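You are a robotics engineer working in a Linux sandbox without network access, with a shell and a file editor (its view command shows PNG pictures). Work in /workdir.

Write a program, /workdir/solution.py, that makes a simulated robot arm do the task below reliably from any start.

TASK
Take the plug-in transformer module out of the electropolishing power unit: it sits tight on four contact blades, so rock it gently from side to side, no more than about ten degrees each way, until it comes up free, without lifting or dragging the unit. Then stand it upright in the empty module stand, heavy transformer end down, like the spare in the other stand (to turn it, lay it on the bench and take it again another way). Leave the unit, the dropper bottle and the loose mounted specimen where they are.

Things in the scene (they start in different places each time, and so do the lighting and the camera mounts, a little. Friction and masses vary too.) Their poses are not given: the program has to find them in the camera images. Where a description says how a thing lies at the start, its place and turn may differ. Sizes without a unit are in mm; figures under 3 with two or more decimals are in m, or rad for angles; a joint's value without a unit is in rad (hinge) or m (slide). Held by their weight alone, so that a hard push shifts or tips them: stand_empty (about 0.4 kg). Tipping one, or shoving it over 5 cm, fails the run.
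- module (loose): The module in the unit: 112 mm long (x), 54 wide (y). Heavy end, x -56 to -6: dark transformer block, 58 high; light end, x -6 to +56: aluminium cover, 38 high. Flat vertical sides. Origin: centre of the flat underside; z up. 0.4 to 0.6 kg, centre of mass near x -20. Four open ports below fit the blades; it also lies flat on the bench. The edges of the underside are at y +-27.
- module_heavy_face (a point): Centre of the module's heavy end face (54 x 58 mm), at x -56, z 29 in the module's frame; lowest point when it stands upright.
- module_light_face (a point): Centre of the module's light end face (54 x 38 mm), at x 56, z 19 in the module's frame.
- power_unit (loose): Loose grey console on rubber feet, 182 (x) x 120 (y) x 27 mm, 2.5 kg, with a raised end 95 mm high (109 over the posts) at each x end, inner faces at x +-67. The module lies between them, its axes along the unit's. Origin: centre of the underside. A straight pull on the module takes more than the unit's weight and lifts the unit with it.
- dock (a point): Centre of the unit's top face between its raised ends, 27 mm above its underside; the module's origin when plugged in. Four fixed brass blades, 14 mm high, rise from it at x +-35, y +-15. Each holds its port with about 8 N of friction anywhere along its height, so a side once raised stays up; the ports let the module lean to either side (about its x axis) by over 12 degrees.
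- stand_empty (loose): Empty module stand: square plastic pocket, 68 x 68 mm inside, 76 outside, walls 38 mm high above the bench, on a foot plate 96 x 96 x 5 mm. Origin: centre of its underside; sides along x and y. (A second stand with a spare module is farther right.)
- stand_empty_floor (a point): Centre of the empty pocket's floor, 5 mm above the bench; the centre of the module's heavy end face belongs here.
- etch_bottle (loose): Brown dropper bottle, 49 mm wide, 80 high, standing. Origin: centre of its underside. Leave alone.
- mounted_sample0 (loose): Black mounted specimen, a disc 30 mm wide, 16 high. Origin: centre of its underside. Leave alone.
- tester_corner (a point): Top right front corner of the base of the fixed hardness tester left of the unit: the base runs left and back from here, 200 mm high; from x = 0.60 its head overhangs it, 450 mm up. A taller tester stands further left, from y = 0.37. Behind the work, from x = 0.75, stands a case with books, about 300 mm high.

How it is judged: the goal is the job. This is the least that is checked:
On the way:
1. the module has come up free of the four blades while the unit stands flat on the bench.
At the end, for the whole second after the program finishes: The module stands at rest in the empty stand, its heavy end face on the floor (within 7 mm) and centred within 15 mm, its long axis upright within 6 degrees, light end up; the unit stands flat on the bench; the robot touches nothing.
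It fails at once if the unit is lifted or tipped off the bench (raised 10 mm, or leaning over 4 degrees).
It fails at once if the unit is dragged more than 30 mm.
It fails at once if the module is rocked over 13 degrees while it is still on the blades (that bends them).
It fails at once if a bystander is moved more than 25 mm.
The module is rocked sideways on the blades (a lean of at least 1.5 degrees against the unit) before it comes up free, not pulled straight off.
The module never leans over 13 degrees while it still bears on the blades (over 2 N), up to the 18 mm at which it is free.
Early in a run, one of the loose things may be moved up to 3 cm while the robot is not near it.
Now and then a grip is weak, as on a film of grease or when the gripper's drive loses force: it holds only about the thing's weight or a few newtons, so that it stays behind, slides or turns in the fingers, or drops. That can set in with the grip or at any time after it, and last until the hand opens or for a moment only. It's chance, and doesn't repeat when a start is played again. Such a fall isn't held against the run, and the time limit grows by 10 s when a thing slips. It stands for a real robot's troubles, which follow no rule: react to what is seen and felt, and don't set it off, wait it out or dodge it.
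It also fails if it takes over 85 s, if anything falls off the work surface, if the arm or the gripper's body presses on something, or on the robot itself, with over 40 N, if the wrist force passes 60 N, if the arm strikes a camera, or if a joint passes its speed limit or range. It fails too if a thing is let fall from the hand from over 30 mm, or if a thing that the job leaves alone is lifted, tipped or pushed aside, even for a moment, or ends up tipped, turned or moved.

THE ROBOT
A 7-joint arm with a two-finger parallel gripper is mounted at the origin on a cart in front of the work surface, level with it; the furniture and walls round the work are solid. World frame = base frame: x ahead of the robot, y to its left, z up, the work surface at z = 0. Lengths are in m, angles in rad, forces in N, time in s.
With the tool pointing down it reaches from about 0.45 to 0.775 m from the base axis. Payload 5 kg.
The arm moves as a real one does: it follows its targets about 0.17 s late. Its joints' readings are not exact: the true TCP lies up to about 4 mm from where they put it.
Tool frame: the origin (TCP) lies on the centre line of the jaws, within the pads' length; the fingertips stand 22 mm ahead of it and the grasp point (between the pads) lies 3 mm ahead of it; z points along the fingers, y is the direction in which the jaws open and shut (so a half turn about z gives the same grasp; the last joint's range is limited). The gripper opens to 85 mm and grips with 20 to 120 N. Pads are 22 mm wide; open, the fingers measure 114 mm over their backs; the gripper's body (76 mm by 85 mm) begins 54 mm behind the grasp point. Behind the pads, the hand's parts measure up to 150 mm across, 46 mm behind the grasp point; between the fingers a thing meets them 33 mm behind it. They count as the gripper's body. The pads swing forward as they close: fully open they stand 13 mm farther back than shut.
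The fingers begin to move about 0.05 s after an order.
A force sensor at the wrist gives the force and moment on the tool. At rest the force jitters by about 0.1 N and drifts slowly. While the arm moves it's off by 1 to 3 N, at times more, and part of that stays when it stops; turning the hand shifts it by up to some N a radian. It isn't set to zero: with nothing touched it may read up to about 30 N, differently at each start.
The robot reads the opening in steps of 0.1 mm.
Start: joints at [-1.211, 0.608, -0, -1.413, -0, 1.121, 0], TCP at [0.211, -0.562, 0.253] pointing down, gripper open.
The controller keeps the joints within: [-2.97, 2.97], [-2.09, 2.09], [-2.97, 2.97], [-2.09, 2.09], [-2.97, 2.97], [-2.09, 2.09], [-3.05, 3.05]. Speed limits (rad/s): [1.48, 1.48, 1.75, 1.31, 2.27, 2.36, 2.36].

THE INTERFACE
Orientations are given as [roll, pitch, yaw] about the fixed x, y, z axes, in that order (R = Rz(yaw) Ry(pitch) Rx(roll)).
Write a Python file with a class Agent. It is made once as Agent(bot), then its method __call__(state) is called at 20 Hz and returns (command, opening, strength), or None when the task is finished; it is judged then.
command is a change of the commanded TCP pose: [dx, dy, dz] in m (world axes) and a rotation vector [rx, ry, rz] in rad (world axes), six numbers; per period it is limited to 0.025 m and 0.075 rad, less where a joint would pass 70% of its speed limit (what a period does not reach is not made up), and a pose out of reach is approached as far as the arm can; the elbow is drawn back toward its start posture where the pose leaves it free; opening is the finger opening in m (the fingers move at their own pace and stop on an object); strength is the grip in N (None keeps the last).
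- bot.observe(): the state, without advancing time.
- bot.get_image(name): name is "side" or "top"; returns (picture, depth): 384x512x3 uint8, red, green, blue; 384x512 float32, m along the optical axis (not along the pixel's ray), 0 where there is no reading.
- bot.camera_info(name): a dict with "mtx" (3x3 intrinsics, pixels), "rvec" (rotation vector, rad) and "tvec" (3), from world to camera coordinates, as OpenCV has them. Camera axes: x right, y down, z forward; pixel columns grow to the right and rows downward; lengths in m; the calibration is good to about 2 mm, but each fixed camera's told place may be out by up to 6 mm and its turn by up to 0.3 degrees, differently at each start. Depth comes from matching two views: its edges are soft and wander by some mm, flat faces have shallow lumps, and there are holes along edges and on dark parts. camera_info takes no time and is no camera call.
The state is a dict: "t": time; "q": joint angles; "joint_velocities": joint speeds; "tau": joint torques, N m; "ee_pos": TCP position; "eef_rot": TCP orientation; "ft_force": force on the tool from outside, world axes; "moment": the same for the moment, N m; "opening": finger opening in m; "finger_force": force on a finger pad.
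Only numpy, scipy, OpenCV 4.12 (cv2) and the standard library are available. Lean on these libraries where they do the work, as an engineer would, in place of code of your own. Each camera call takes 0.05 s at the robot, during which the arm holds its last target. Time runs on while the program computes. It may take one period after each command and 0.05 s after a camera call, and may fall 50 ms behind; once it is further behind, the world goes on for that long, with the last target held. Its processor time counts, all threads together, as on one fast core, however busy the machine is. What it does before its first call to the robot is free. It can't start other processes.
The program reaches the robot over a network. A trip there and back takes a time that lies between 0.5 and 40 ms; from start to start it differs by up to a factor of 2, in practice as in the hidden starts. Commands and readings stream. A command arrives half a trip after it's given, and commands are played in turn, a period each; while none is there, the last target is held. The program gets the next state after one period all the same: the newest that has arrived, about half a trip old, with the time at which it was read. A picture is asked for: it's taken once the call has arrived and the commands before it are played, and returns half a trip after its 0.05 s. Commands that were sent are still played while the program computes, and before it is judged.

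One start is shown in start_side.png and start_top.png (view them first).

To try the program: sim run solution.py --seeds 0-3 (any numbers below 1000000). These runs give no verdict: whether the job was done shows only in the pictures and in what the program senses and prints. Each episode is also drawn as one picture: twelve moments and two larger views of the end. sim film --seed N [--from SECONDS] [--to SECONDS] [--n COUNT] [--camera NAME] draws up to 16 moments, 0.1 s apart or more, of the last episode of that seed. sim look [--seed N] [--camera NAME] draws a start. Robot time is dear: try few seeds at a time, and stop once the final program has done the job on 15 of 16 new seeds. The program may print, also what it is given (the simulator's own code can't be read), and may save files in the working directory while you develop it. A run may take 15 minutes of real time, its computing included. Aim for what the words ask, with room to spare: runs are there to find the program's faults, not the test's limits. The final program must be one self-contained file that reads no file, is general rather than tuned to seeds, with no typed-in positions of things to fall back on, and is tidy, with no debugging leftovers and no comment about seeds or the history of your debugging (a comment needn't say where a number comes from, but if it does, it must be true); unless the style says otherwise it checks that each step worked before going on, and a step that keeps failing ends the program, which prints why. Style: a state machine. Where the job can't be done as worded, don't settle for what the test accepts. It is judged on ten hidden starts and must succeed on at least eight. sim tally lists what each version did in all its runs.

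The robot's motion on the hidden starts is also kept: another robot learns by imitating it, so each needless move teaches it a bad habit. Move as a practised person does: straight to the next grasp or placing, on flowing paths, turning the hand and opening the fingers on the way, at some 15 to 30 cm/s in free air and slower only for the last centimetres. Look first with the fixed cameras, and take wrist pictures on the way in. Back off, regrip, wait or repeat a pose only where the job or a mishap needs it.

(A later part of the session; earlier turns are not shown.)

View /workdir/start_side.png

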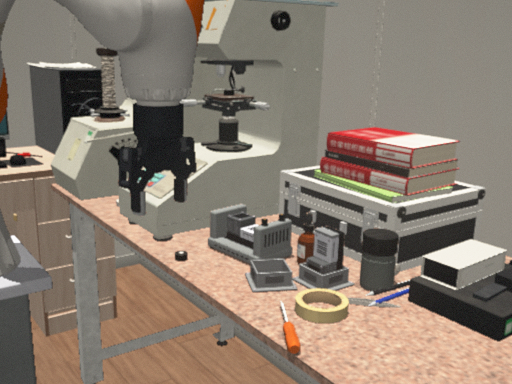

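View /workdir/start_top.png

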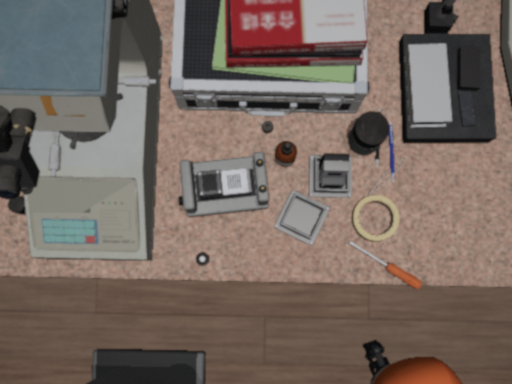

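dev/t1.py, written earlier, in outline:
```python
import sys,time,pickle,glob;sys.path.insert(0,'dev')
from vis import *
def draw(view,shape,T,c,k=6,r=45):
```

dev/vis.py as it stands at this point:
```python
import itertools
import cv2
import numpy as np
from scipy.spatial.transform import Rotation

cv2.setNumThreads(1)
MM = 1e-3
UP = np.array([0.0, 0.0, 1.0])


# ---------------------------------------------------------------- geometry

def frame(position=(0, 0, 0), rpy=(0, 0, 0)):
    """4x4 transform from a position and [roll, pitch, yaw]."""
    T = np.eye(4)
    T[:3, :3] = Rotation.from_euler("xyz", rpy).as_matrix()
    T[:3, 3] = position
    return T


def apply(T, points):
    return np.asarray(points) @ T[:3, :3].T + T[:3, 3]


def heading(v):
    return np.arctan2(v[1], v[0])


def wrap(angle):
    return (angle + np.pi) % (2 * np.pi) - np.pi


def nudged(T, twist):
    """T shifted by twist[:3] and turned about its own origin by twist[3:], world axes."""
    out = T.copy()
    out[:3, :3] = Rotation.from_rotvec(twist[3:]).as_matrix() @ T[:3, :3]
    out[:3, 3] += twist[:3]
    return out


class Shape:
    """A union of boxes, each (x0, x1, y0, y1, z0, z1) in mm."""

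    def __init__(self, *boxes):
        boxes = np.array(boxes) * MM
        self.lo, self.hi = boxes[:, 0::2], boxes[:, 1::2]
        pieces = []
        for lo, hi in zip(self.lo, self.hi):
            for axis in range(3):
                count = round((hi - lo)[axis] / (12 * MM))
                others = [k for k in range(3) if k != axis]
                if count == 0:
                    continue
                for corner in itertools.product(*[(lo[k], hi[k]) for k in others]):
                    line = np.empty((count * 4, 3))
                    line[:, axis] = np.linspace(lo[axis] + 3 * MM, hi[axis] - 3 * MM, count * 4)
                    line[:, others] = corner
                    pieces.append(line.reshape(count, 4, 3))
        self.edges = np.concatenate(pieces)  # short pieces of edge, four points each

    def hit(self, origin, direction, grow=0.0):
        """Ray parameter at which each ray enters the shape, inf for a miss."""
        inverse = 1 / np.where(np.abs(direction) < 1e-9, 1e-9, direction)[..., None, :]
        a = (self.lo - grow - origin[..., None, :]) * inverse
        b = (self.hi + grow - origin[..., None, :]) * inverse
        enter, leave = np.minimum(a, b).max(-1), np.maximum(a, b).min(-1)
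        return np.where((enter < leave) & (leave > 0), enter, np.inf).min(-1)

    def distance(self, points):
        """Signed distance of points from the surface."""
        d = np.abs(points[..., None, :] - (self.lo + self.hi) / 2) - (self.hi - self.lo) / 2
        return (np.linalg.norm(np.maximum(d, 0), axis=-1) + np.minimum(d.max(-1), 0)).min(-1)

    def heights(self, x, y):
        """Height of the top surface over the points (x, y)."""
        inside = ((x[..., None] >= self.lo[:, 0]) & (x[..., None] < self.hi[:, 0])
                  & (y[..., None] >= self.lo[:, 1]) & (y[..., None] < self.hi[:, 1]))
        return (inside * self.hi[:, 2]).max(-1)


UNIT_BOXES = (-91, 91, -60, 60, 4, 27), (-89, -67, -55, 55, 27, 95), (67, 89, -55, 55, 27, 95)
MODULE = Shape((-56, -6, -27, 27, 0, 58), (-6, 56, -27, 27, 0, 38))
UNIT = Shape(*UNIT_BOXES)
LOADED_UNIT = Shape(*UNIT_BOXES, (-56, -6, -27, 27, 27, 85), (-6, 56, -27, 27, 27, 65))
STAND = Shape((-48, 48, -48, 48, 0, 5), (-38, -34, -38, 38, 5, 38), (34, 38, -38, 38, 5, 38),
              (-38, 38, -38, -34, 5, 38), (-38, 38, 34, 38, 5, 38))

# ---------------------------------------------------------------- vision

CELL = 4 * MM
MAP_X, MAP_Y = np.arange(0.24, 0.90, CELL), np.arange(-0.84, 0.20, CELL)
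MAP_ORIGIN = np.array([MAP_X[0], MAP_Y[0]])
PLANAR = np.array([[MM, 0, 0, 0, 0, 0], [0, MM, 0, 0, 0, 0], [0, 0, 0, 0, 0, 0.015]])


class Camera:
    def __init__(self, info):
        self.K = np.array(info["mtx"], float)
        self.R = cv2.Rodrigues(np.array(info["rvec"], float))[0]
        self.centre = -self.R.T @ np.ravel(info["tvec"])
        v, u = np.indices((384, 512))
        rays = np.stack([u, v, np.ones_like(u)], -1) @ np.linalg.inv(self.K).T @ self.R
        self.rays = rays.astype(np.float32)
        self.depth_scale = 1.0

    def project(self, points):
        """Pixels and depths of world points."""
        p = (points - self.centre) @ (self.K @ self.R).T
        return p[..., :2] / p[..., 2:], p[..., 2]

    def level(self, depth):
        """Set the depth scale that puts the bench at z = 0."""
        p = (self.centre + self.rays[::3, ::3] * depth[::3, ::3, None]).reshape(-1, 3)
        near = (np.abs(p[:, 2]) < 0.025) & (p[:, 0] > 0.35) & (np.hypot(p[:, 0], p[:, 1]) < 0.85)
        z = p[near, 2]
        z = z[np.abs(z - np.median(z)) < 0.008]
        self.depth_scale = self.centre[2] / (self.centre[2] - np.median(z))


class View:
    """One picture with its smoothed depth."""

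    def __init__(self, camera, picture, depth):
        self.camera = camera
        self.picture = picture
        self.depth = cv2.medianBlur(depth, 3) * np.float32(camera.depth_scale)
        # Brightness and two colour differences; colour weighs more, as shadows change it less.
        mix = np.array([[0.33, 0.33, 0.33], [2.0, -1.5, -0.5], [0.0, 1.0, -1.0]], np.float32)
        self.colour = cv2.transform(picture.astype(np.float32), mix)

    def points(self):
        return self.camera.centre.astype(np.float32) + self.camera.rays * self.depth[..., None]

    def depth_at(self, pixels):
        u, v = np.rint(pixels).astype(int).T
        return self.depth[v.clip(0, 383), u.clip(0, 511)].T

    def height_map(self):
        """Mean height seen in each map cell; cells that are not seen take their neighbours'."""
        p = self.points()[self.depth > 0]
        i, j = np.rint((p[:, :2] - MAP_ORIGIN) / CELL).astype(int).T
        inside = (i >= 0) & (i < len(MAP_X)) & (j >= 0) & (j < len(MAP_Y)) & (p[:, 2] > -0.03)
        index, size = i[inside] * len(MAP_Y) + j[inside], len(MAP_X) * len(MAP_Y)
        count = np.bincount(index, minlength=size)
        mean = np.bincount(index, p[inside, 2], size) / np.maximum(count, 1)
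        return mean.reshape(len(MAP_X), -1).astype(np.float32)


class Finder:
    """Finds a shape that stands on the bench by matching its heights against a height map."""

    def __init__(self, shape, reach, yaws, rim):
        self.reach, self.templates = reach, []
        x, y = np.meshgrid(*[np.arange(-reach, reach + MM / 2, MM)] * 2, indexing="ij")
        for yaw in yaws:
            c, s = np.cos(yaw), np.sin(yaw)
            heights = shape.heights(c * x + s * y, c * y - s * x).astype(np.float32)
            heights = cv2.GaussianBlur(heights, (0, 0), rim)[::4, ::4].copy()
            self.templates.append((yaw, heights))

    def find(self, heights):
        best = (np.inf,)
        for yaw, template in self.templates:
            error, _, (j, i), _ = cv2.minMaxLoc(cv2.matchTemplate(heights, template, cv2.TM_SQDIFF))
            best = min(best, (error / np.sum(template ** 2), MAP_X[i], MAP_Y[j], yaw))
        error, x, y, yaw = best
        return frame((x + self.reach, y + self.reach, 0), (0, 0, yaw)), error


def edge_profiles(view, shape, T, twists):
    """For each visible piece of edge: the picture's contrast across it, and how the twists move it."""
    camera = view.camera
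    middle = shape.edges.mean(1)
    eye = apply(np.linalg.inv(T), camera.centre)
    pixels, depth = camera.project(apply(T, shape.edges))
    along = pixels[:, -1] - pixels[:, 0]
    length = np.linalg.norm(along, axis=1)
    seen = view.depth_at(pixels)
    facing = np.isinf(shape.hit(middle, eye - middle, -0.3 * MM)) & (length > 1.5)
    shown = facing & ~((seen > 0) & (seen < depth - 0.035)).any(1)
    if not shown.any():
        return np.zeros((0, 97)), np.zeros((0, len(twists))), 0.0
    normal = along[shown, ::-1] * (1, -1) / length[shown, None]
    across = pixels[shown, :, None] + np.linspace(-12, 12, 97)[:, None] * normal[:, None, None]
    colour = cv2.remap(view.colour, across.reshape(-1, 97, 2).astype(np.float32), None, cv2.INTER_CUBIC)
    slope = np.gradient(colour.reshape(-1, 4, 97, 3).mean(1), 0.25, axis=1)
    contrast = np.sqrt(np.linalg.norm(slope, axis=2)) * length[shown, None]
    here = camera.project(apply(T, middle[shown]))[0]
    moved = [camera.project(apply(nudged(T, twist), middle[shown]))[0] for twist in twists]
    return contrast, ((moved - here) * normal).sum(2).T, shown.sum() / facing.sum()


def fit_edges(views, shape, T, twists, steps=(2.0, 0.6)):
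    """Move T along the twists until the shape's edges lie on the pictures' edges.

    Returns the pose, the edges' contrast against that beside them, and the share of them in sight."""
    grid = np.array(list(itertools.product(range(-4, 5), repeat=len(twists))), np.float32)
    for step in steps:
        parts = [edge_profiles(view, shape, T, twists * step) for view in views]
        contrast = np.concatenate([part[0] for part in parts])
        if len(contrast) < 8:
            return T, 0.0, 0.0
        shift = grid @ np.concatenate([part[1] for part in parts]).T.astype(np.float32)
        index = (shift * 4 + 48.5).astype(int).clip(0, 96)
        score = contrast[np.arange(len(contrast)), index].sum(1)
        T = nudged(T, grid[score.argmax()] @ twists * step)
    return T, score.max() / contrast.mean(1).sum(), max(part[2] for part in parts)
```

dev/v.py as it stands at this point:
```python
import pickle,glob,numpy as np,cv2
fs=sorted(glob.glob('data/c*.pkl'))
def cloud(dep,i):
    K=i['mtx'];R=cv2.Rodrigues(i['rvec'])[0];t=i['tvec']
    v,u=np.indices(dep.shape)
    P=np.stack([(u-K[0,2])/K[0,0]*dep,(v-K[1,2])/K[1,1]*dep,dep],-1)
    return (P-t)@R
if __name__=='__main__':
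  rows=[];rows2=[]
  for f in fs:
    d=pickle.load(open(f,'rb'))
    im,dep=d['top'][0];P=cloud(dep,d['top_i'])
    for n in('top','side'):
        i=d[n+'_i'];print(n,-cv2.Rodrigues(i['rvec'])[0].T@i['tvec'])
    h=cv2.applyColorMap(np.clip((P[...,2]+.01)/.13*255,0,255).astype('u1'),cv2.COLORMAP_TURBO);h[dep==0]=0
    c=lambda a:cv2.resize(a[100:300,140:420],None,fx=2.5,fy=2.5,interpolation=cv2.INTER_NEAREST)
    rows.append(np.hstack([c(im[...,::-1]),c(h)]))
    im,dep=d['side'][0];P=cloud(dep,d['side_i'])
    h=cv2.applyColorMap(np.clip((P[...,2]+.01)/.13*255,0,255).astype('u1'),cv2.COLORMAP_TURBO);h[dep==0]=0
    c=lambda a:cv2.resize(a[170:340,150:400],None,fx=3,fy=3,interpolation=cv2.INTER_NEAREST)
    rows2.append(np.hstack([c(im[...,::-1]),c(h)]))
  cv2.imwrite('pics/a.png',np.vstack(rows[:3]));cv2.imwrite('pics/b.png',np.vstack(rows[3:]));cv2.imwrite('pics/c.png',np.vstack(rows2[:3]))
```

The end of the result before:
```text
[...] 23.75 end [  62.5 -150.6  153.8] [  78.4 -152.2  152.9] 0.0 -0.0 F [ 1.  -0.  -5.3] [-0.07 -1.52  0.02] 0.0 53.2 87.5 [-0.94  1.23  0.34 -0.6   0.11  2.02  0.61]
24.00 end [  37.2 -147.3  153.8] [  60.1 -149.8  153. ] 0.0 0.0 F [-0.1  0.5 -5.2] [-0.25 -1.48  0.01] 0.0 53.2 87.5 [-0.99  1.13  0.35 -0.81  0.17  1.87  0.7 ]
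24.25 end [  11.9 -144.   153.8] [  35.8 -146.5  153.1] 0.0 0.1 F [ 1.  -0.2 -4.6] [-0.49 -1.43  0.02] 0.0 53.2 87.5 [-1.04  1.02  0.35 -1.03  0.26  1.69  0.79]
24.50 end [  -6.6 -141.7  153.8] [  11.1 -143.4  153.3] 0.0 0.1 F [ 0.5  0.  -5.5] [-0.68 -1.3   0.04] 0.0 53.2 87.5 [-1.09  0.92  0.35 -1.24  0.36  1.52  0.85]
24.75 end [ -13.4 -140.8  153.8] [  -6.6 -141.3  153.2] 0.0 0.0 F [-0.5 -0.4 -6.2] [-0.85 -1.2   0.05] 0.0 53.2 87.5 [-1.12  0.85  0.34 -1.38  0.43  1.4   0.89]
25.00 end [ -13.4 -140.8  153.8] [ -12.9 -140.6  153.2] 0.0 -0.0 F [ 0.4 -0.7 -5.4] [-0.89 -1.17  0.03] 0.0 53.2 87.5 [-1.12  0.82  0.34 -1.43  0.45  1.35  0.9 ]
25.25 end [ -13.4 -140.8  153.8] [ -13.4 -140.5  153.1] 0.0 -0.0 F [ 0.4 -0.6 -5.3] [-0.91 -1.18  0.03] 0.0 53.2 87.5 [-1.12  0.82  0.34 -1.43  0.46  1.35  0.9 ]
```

```bash
cd /workdir; cat > dev/l2.py <<'E'
import sys;sys.path.insert(0,'dev')
from t1 import *
np.set_printoptions(suppress=True,linewidth=200,precision=3)
L,I=pickle.load(open('data/e1.pkl','rb'))
def fk(q):
    R=np.eye(3);p=np.zeros(3);ax=[];ps=[]
    for a,d,x in zip([(0,0,1),(0,1,0),(0,0,1),(0,-1,0),(0,0,1),(0,1,0),(0,0,1)],[0,.36,0,.42,0,.4,0],q):
        p=p+R[:,2]*d;a=np.array(a,float);ax.append(R@a);ps.append(p);R=R@Rotation.from_rotvec(a*x).as_matrix()
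    p=p+R[:,2]*.2773
    return p,R,np.vstack([np.cross(ax,p-np.array(ps)).T,np.array(ax).T])
q0=L[0]['q']
for l in L[::12]:
    p,R,J=fk(l['q']);n=np.linalg.svd(J)[2][-1];n*=np.sign(n[2])
    print('%.1f'%l['t'],((p-l['ee_pos'])*1e3).round(1),l['q'],n,n*(l['q']-q0)) if l['tag'] in('go','end') else 0
o=[]
for st,t,s,ti,si in I[1:]:
    c=st['ee_pos'];top=Camera(ti);side=Camera(si)
    o.append(np.vstack([draw(View(top,*t),[],[],c,3,70),draw(View(side,*s),[],[],c,3,70)]))
cv2.imwrite('pics/a.png',np.vstack([np.hstack(o[:3]),np.hstack(o[3:6])]))
E
python3 dev/l2.py
```

View /workdir/pics/a.png

```text
0.7 [0.  0.  0.1] [-1.172  0.598  0.004 -1.444 -0.003  1.1    0.046] [-0.468  0.001  0.7   -0.    -0.442  0.001  0.31 ] [-0.018 -0.     0.003  0.     0.001 -0.     0.014]
1.3 [0.  0.  0.1] [-0.965  0.585  0.023 -1.533 -0.015  1.024  0.284] [-0.478  0.006  0.685  0.    -0.444  0.004  0.324] [-0.117 -0.     0.016 -0.     0.007 -0.     0.092]
1.9 [ 0.  -0.   0.1] [-0.677  0.665  0.039 -1.49  -0.029  0.987  0.604] [-0.446  0.011  0.663  0.    -0.491  0.008  0.347] [-0.238  0.001  0.026 -0.     0.014 -0.001  0.209]
2.5 [-0.  -0.   0.1] [-0.481  0.783  0.037 -1.345 -0.03   1.015  0.804] [-0.4    0.01   0.652  0.    -0.542  0.009  0.349] [-0.292  0.002  0.024  0.     0.016 -0.001  0.28 ]
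3.1 [ 0.  -0.   0.1] [-0.445  0.809  0.029 -1.308 -0.025  1.025  0.833] [-0.39   0.008  0.651 -0.    -0.551  0.007  0.346] [-0.299  0.002  0.019 -0.     0.014 -0.001  0.288]
18.5 [-0.  -0.   0.1] [-0.453  0.887  0.017 -1.367  0.018  0.86   0.79 ] [-0.364  0.005  0.591  0.    -0.604 -0.005  0.391] [-0.276  0.001  0.01   0.    -0.011  0.001  0.309]
19.1 [ 0.  -0.   0.1] [-0.43   0.896 -0.001 -1.338  0.001  0.908  0.813] [-0.365 -0.     0.604  0.    -0.598 -0.     0.38 ] [-0.285 -0.    -0.001  0.    -0.001  0.     0.309]
19.9 [ 0.  -0.   0.1] [-0.43   0.832 -0.001 -1.326  0.001  0.984  0.813] [-0.384 -0.     0.636 -0.    -0.565 -0.     0.358] [-0.3   -0.    -0.001 -0.    -0.001  0.     0.291]
20.5 [ 0.  -0.   0.1] [-0.43   0.741 -0.001 -1.282  0.001  1.118  0.813] [-0.407 -0.     0.684  0.    -0.513 -0.     0.321] [-0.318 -0.    -0.001  0.    -0.     0.     0.261]
21.2 [ 0.  -0.   0.1] [-0.433  0.741  0.001 -1.28   0.002  1.124  0.811] [-0.408  0.     0.685  0.    -0.512 -0.001  0.32 ] [-0.317  0.     0.     0.    -0.001 -0.     0.26 ]
21.9 [ 0.  -0.   0.1] [-0.636  0.865  0.067 -1.087  0.124  1.425  0.626] [-0.367  0.019  0.717 -0.    -0.513 -0.036  0.295] [-0.211  0.005  0.048 -0.    -0.064 -0.011  0.185]
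22.4 [ 0.  -0.1  0.1] [-0.843  1.192  0.13  -0.609  0.216  1.99   0.514] [-0.219  0.027  0.752 -0.    -0.574 -0.046  0.23 ] [-0.081  0.015  0.098 -0.    -0.124 -0.04   0.118]
23.1 [ 0.  -0.1  0.1] [-0.911  1.276  0.334 -0.497  0.076  2.093  0.567] [-0.171  0.057  0.753  0.    -0.597 -0.014  0.21 ] [-0.051  0.038  0.252  0.    -0.045 -0.013  0.119]
23.8 [ 0.  -0.1  0.1] [-0.946  1.21   0.343 -0.638  0.117  1.994  0.627] [-0.218  0.073  0.75   0.    -0.568 -0.027  0.248] [-0.058  0.044  0.257  0.    -0.066 -0.023  0.155]
24.4 [-0.  -0.1  0.1] [-1.073  0.956  0.35  -1.163  0.32   1.581  0.829] [-0.365  0.109  0.711  0.    -0.487 -0.105  0.317] [-0.05   0.038  0.249  0.    -0.156 -0.048  0.262]
25.0 [-0.  -0.1  0.1] [-1.125  0.82   0.343 -1.43   0.454  1.353  0.899] [-0.426  0.111  0.689 -0.    -0.453 -0.153  0.32 ] [-0.037  0.024  0.237  0.    -0.206 -0.035  0.288]
```

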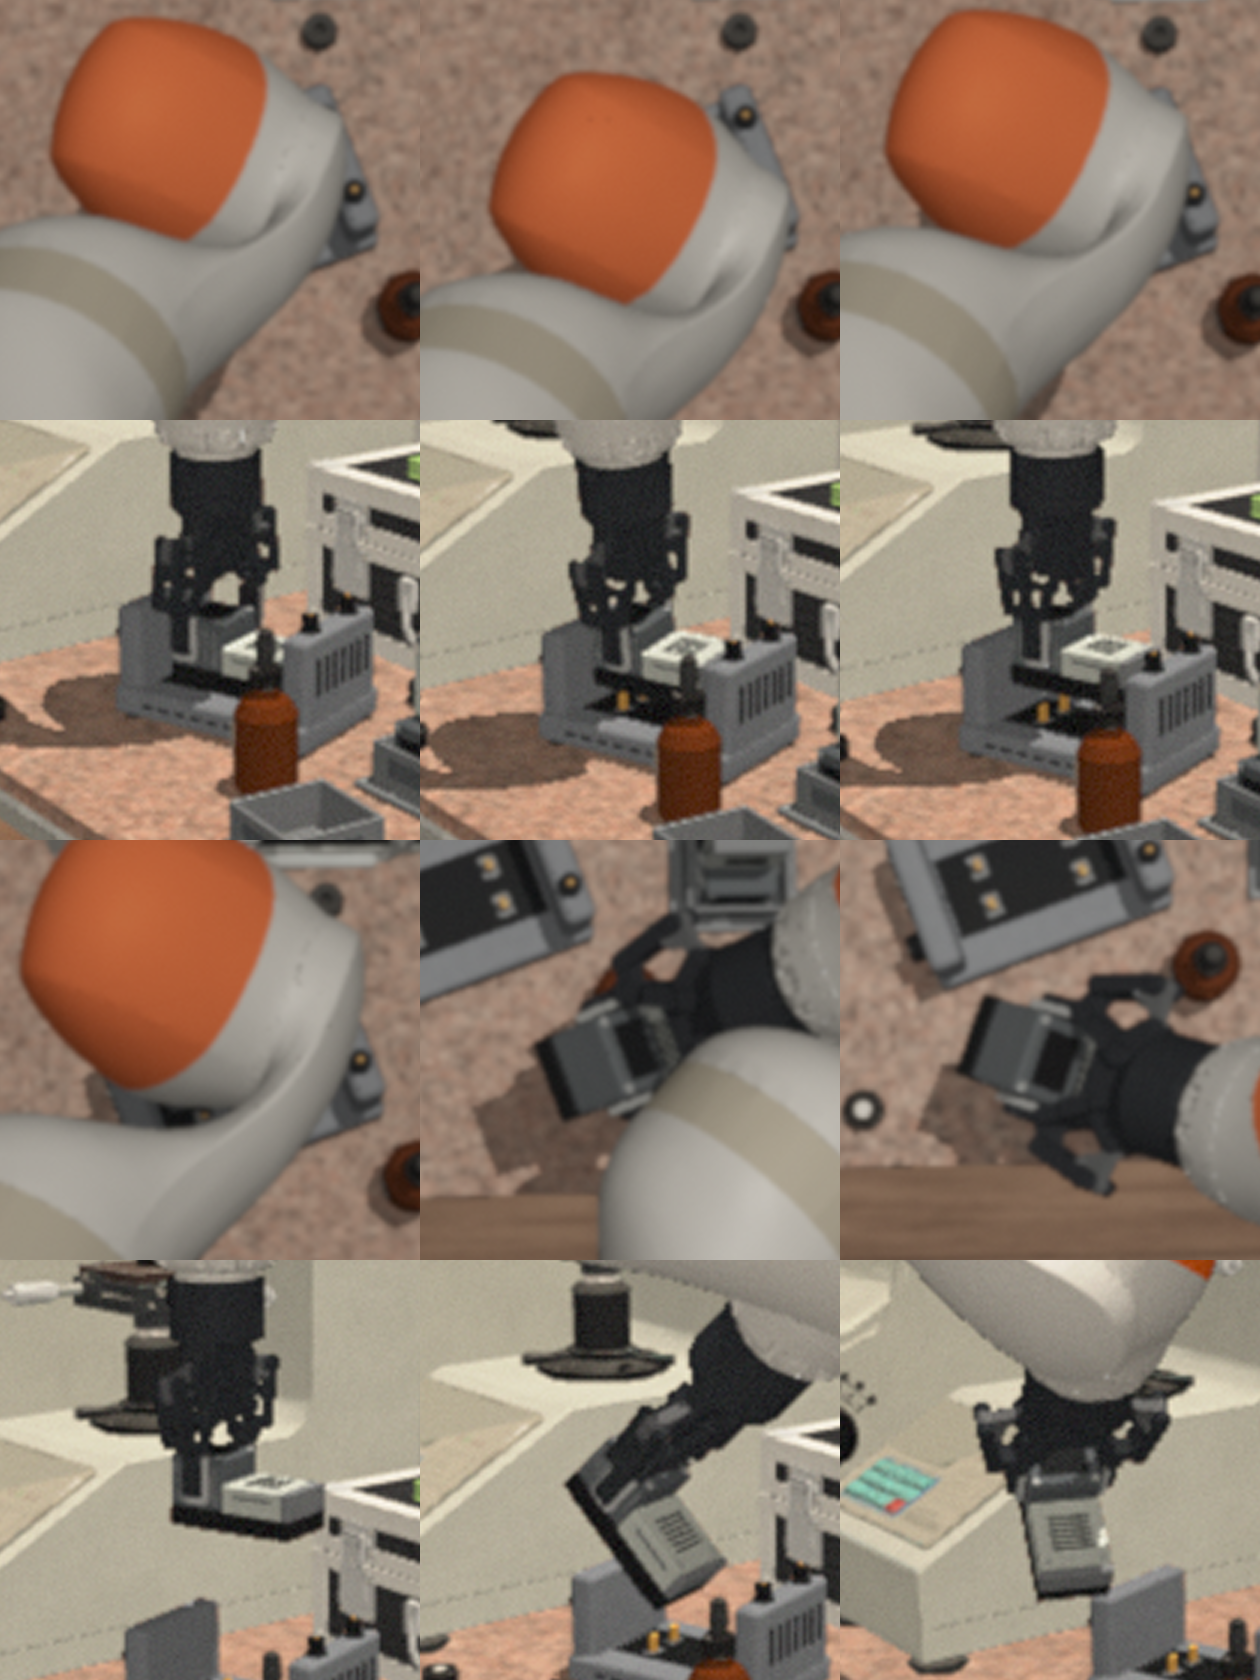

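```bash
cd /workdir; cat > solution.py <<'E'
"""Rock the transformer module off its blades, turn it by a regrip on the bench, and stand it in the stand.

    SURVEY > REACH > GRIP > ROCK > LAY > REGRIP > TURN > ALIGN > INSERT > RELEASE > done

SEARCH finds a module that has been lost and FETCH takes it up again.

Poses are kept in the top camera's world; Arm.bias is what separates that from the robot's own.
The hand frame has its origin at the grasp point, y along the jaws and z back toward the wrist.
"""
import itertools
from collections import Counter, deque, namedtuple

import cv2
import numpy as np
from scipy.interpolate import BSpline
from scipy.ndimage import convolve1d
from scipy.spatial.transform import Rotation

cv2.setNumThreads(1)

MM = 1e-3
PERIOD = 0.05
UP = np.array([0.0, 0.0, 1.0])


class Failure(Exception):
    """The job cannot go on."""


# ------------------------------------------------------------------ geometry

def frame(position=(0, 0, 0), rpy=(0, 0, 0)):
    """4x4 transforms from positions and [roll, pitch, yaw]; leading axes broadcast."""
    position, rpy = np.broadcast_arrays(np.array(position, float), np.array(rpy, float))
    T = np.tile(np.eye(4), position.shape[:-1] + (1, 1))
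    T[..., :3, :3] = Rotation.from_euler("xyz", rpy.reshape(-1, 3).copy()).as_matrix().reshape(T.shape[:-2] + (3, 3))
    T[..., :3, 3] = position
    return T


def as_frame(pose):
    return frame(pose[..., :3], pose[..., 3:])


def apply(T, points):
    """Points (m, 3) carried by one transform or by each of many."""
    return points @ np.swapaxes(T[..., :3, :3], -1, -2) + T[..., None, :3, 3]


def nudged(T, twists):
    """T shifted by twist[:3] and turned about its own origin by twist[3:], in world axes."""
    out = np.tile(T, twists.shape[:-1] + (1, 1))
    out[..., :3, :3] = Rotation.from_rotvec(twists[..., 3:]).as_matrix() @ T[:3, :3]
    out[..., :3, 3] += twists[..., :3]
    return out


def shifted(T, offset):
    out = T.copy()
    out[..., :3, 3] += offset
    return out


def raised(pose, height):
    return pose + np.array([0, 0, height, 0, 0, 0])


def lattice(*axes):
    return np.stack(np.meshgrid(*axes, indexing="ij"), -1).reshape(-1, len(axes))


def gap(a, b):
    """Distance and angle between two frames."""
    return np.linalg.norm(a[:3, 3] - b[:3, 3]), Rotation.from_matrix(a[:3, :3].T @ b[:3, :3]).magnitude()


class Shape:
    """A union of boxes, each (x0, x1, y0, y1, z0, z1) in mm."""

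    def __init__(self, *boxes):
        boxes = np.array(boxes) * MM
        self.lo, self.hi = boxes[:, 0::2], boxes[:, 1::2]
        self.corners = np.array([lattice(*zip(lo, hi)) for lo, hi in zip(self.lo, self.hi)])
        edges, skin, normals = [], [], []
        for (lo, hi), axis in itertools.product(zip(self.lo, self.hi), range(3)):
            counts = np.rint((hi - lo) / (12 * MM)).astype(int)
            others = [k for k in range(3) if k != axis]
            for corner in itertools.product(*[(lo[k], hi[k]) for k in others]):
                line = np.empty((counts[axis] * 4, 3))
                line[:, axis] = np.linspace(lo[axis] + 3 * MM, hi[axis] - 3 * MM, len(line))
                line[:, others] = corner
                edges.append(line.reshape(-1, 4, 3))
            for level, sign in ((lo[axis], -1), (hi[axis], 1)):
                spans = [np.linspace(a, b, 2 * n + 1)[1::2] for a, b, n in zip(lo, hi, counts)]
                spans[axis] = [level]
                skin.append(lattice(*spans))
                normals.append(np.tile(sign * np.eye(3)[axis], (len(skin[-1]), 1)))
        self.edges = np.concatenate(edges)  # short pieces of edge, four points each
        skin, normals = np.concatenate(skin), np.concatenate(normals)
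        probe = (skin + MM * normals)[:, None]
        outer = ~((probe > self.lo) & (probe < self.hi)).all(2).any(1)
        self.skin, self.normals = skin[outer], normals[outer]

    def hides(self, points, eye):
        """Which of the points the shape itself hides from the eye."""
        direction = eye - points
        inverse = 1 / np.where(np.abs(direction) < 1e-9, 1e-9, direction)[:, None]
        a = (self.lo + 0.3 * MM - points[:, None]) * inverse
        b = (self.hi - 0.3 * MM - points[:, None]) * inverse
        enter, leave = np.minimum(a, b).max(2), np.maximum(a, b).min(2)
        return ((enter < leave) & (leave > 0)).any(1)

    def heights(self, x, y):
        """Height of the top surface over the points (x, y)."""
        x, y = x[..., None], y[..., None]
        inside = (x >= self.lo[:, 0]) & (x < self.hi[:, 0]) & (y >= self.lo[:, 1]) & (y < self.hi[:, 1])
        return (inside * self.hi[:, 2]).max(-1)


MODULE = Shape((-56, 56, -27, 27, 0, 12), (-56, -6, -27, 27, 12, 58), (-6, 56, -27, 27, 12, 38))
LOADED_UNIT = Shape((-91, 91, -60, 60, 4, 27), (-89, -67, -55, 55, 27, 95), (67, 89, -55, 55, 27, 95),
                    (-56, -6, -27, 27, 27, 85), (-6, 56, -27, 27, 27, 65))
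EMPTY_UNIT = Shape((-91, 91, -60, 60, 0, 27), (-91, -67, -60, 60, 27, 109), (67, 91, -60, 60, 27, 109),
                   (-40, 40, -18, 18, 27, 41))
STAND = Shape((-48, 48, -48, 48, 0, 5), (-38, -34, -38, 38, 5, 38), (34, 38, -38, 38, 5, 38),
              (-38, 38, -38, -34, 5, 38), (-38, 38, 34, 38, 5, 38))
DOCK = frame((0, 0, 27 * MM))
FLOOR, RIM = 5 * MM, 38 * MM
HEAVY_FACE = np.array([[-56, 0, 29]]) * MM
MODULE_CENTRE = np.array([[-8, 0, 25]]) * MM
MODULE_OUTLINE = np.concatenate([lattice(np.linspace(-56, 56, 6), (-27, 0, 27), [0]),
                                 lattice((-56, -6), (-27, 0, 27), (29, 58)),
                                 lattice((25, 56), (-27, 27), [38])]) * MM
# The module in the stand's frame, for each of the four ways it can face.
SEATS = (frame((0, 0, FLOOR), [(0, 0, k * np.pi / 2) for k in range(4)])
         @ frame(rpy=(0, -np.pi / 2, 0)) @ frame(-HEAVY_FACE[0]))
# The module at rest on the bench: on its underside, its top, either side and its heavy end.
RESTS = frame([(0, 0, z * MM) for z in (0, 58, 27, 27, 56)],
              np.radians([(0, 0, 0), (180, 0, 0), (90, 0, 0), (-90, 0, 0), (0, -90, 0)]))

Grasp = namedtuple("Grasp", "hand width")  # the hand in the module's frame, and the width it closes on


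def both_ways(point, roll, pitch, width):
    hand = frame(np.array(point) * MM, np.radians((roll, 0, 0))) @ frame(rpy=np.radians((0, pitch, 0)))
    return [Grasp(hand @ frame(rpy=(0, 0, yaw)), width * MM) for yaw in (0, np.pi)]


# Square on the transformer block, for carrying; slanting on the cover, for standing the module up.
CARRY_GRASPS = [grasp for point, roll, width in (((-20, 0, 35), 0, 54), ((-20, 0, 23), 180, 54),
                                                 ((-26, 5, 29), -90, 58), ((-26, -5, 29), 90, 58))
                for grasp in both_ways(point, roll, 0, width)]
TURN_GRASPS = [grasp for point, roll, width in (((31, 0, 26), 0, 54), ((31, 0, 14), 180, 54),
                                                ((31, 13, 19), -90, 38), ((31, -13, 19), 90, 38))
               for pitch in (40, 50, 60) for grasp in both_ways(point, roll, pitch, width)]

# ------------------------------------------------------------------ the arm's kinematics

SHOULDER, UPPER_ARM, FOREARM = 0.36, 0.42, 0.40
TCP_BACK, SENSOR_BACK, WRIST_BACK = 0.003, 0.154, 0.280  # behind the grasp point
JOINT_SPEEDS = np.array([1.48, 1.48, 1.75, 1.31, 2.27, 2.36, 2.36])
JOINT_LOW = np.array([-2.8, -1.9, -0.1, -2.0, -1.9, 0.35, -2.75])  # clear of limits and singularities
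JOINT_HIGH = np.array([2.8, 1.9, 0.1, -0.45, 1.9, 1.92, 2.75])
# Spheres (x, y, z, radius) that cover the hand and wrist, and the radii of those along the forearm.
HAND_SPHERES = np.array(
    [(0, side * y, z, r) for side in (-1, 1) for y, z, r in ((43, -8, 12), (43, 10, 12), (50, 28, 14),
                                                             (59, 46, 16), (48, 70, 19))]
    + [(x, y, 70, 18) for x in (-21, 21) for y in (-24, 24)]
    + [(0, 0, 95, 42), (0, 0, 128, 42), (0, 0, 175, 54), (0, 0, 215, 68), (0, 0, 280, 88)]) * MM
FOREARM_SHARES = np.array([0.25, 0.5, 0.75, 1.0])
RADII = np.r_[HAND_SPHERES[:, 3], 0.08, 0.08, 0.085, 0.09]


def joints(hands):
    """Joint angles for hand frames (n, 4, 4), with the elbow straight up."""
    wrist = hands[:, :3, 3] + WRIST_BACK * hands[:, :3, 2]
    out, up = np.hypot(wrist[:, 0], wrist[:, 1]), wrist[:, 2] - SHOULDER
    bend = np.arccos(np.clip((out ** 2 + up ** 2 - UPPER_ARM ** 2 - FOREARM ** 2) / (2 * UPPER_ARM * FOREARM), -1, 1))
    q1 = np.arctan2(wrist[:, 1], wrist[:, 0])
    q2 = np.arctan2(out, up) - np.arctan2(FOREARM * np.sin(bend), UPPER_ARM + FOREARM * np.cos(bend))
    forearm = Rotation.from_euler("yz", np.c_[q2 + bend, q1]).as_matrix()
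    M = np.swapaxes(forearm, 1, 2) @ (hands[:, :3, :3] * (-1, 1, -1))
    return np.c_[q1, q2, 0 * q1, -bend, np.arctan2(M[:, 1, 2], M[:, 0, 2]),
                 np.arccos(np.clip(M[:, 2, 2], -1, 1)), np.arctan2(M[:, 2, 1], -M[:, 2, 0])]


def joint_room(q):
    return np.minimum(q - JOINT_LOW, JOINT_HIGH - q)[:, [0, 1, 3, 4, 5, 6]].min(1)


def as_poses(hands):
    """[x, y, z, roll, pitch, yaw] of hand frames, with the yaw wound as the last joint would have it."""
    q = joints(hands)
    rpy = Rotation.from_matrix(hands[:, :3, :3]).as_euler("xyz")
    rpy[:, 2] += 2 * np.pi * np.rint((q[:, 0] - q[:, 6] - rpy[:, 2]) / (2 * np.pi))
    return np.c_[hands[:, :3, 3], rpy]


def as_pose(hand):
    return as_poses(hand[None])[0]


def spheres(hands, q):
    """Centres of the spheres that go with RADII."""
    centres = apply(hands, HAND_SPHERES[:, :3])
    upper = Rotation.from_euler("yz", q[:, [1, 0]]).apply(UP * UPPER_ARM)
    wrist, elbow = centres[:, -1:], (upper + UP * SHOULDER)[:, None]
    return np.concatenate([centres, wrist + (elbow - wrist) * FOREARM_SHARES[:, None]], 1)


# ------------------------------------------------------------------ vision

CELL = 4 * MM
MAP_X, MAP_Y = np.arange(0.24, 0.92, CELL), np.arange(-0.86, 0.20, CELL)
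MAP_ORIGIN, MAP_SHAPE = np.array([MAP_X[0], MAP_Y[0]]), (len(MAP_X), len(MAP_Y))
PLANAR = np.array([[MM, 0, 0, 0, 0, 0], [0, MM, 0, 0, 0, 0], [0, 0, 0, 0, 0, 0.018]])
PROFILE = np.arange(-18, 18.1, 0.25)  # pixels across an edge


def cells(points):
    i, j = np.moveaxis(np.rint((points[..., :2] - MAP_ORIGIN) / CELL).astype(int), -1, 0)
    return i.clip(0, MAP_SHAPE[0] - 1), j.clip(0, MAP_SHAPE[1] - 1)


class Camera:
    def __init__(self, info):
        self.K = np.array(info["mtx"], float)
        self.R = cv2.Rodrigues(np.array(info["rvec"], float))[0]
        self.centre = -self.R.T @ np.ravel(info["tvec"])
        v, u = np.indices((384, 512))
        self.rays = (np.stack([u, v, np.ones_like(u)], -1) @ (np.linalg.inv(self.K).T @ self.R)).astype(np.float32)
        self.depth_scale = None

    def project(self, points):
        """Pixels and depths of world points."""
        p = (points - self.centre) @ (self.K @ self.R).T
        return p[..., :2] / p[..., 2:], p[..., 2]

    def level(self, depth):
        """Find the depth scale that puts the bench at z = 0."""
        x, y, z = (self.centre + self.rays[::3, ::3] * depth[::3, ::3, None]).reshape(-1, 3).T
        z = z[(np.abs(z) < 0.025) & (x > 0.35) & (np.hypot(x, y) < 0.85)]
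        z = z[np.abs(z - np.median(z)) < 0.008]
        self.depth_scale = self.centre[2] / (self.centre[2] - np.median(z))


class View:
    """One picture, and where the hand was when it was taken."""

    # Brightness and two colour differences; colour weighs more, as shadows change it less.
    MIX = np.array([[0.33, 0.33, 0.33], [2.0, -1.5, -0.5], [0.0, 1.0, -1.0]], np.float32)

    def __init__(self, camera, picture, depth, hand):
        if camera.depth_scale is None:
            camera.level(depth)
        self.camera, self.hand = camera, hand
        self.depth = cv2.medianBlur(depth, 3) * np.float32(camera.depth_scale)
        self.colour = cv2.transform(picture.astype(np.float32), self.MIX)

    def points(self):
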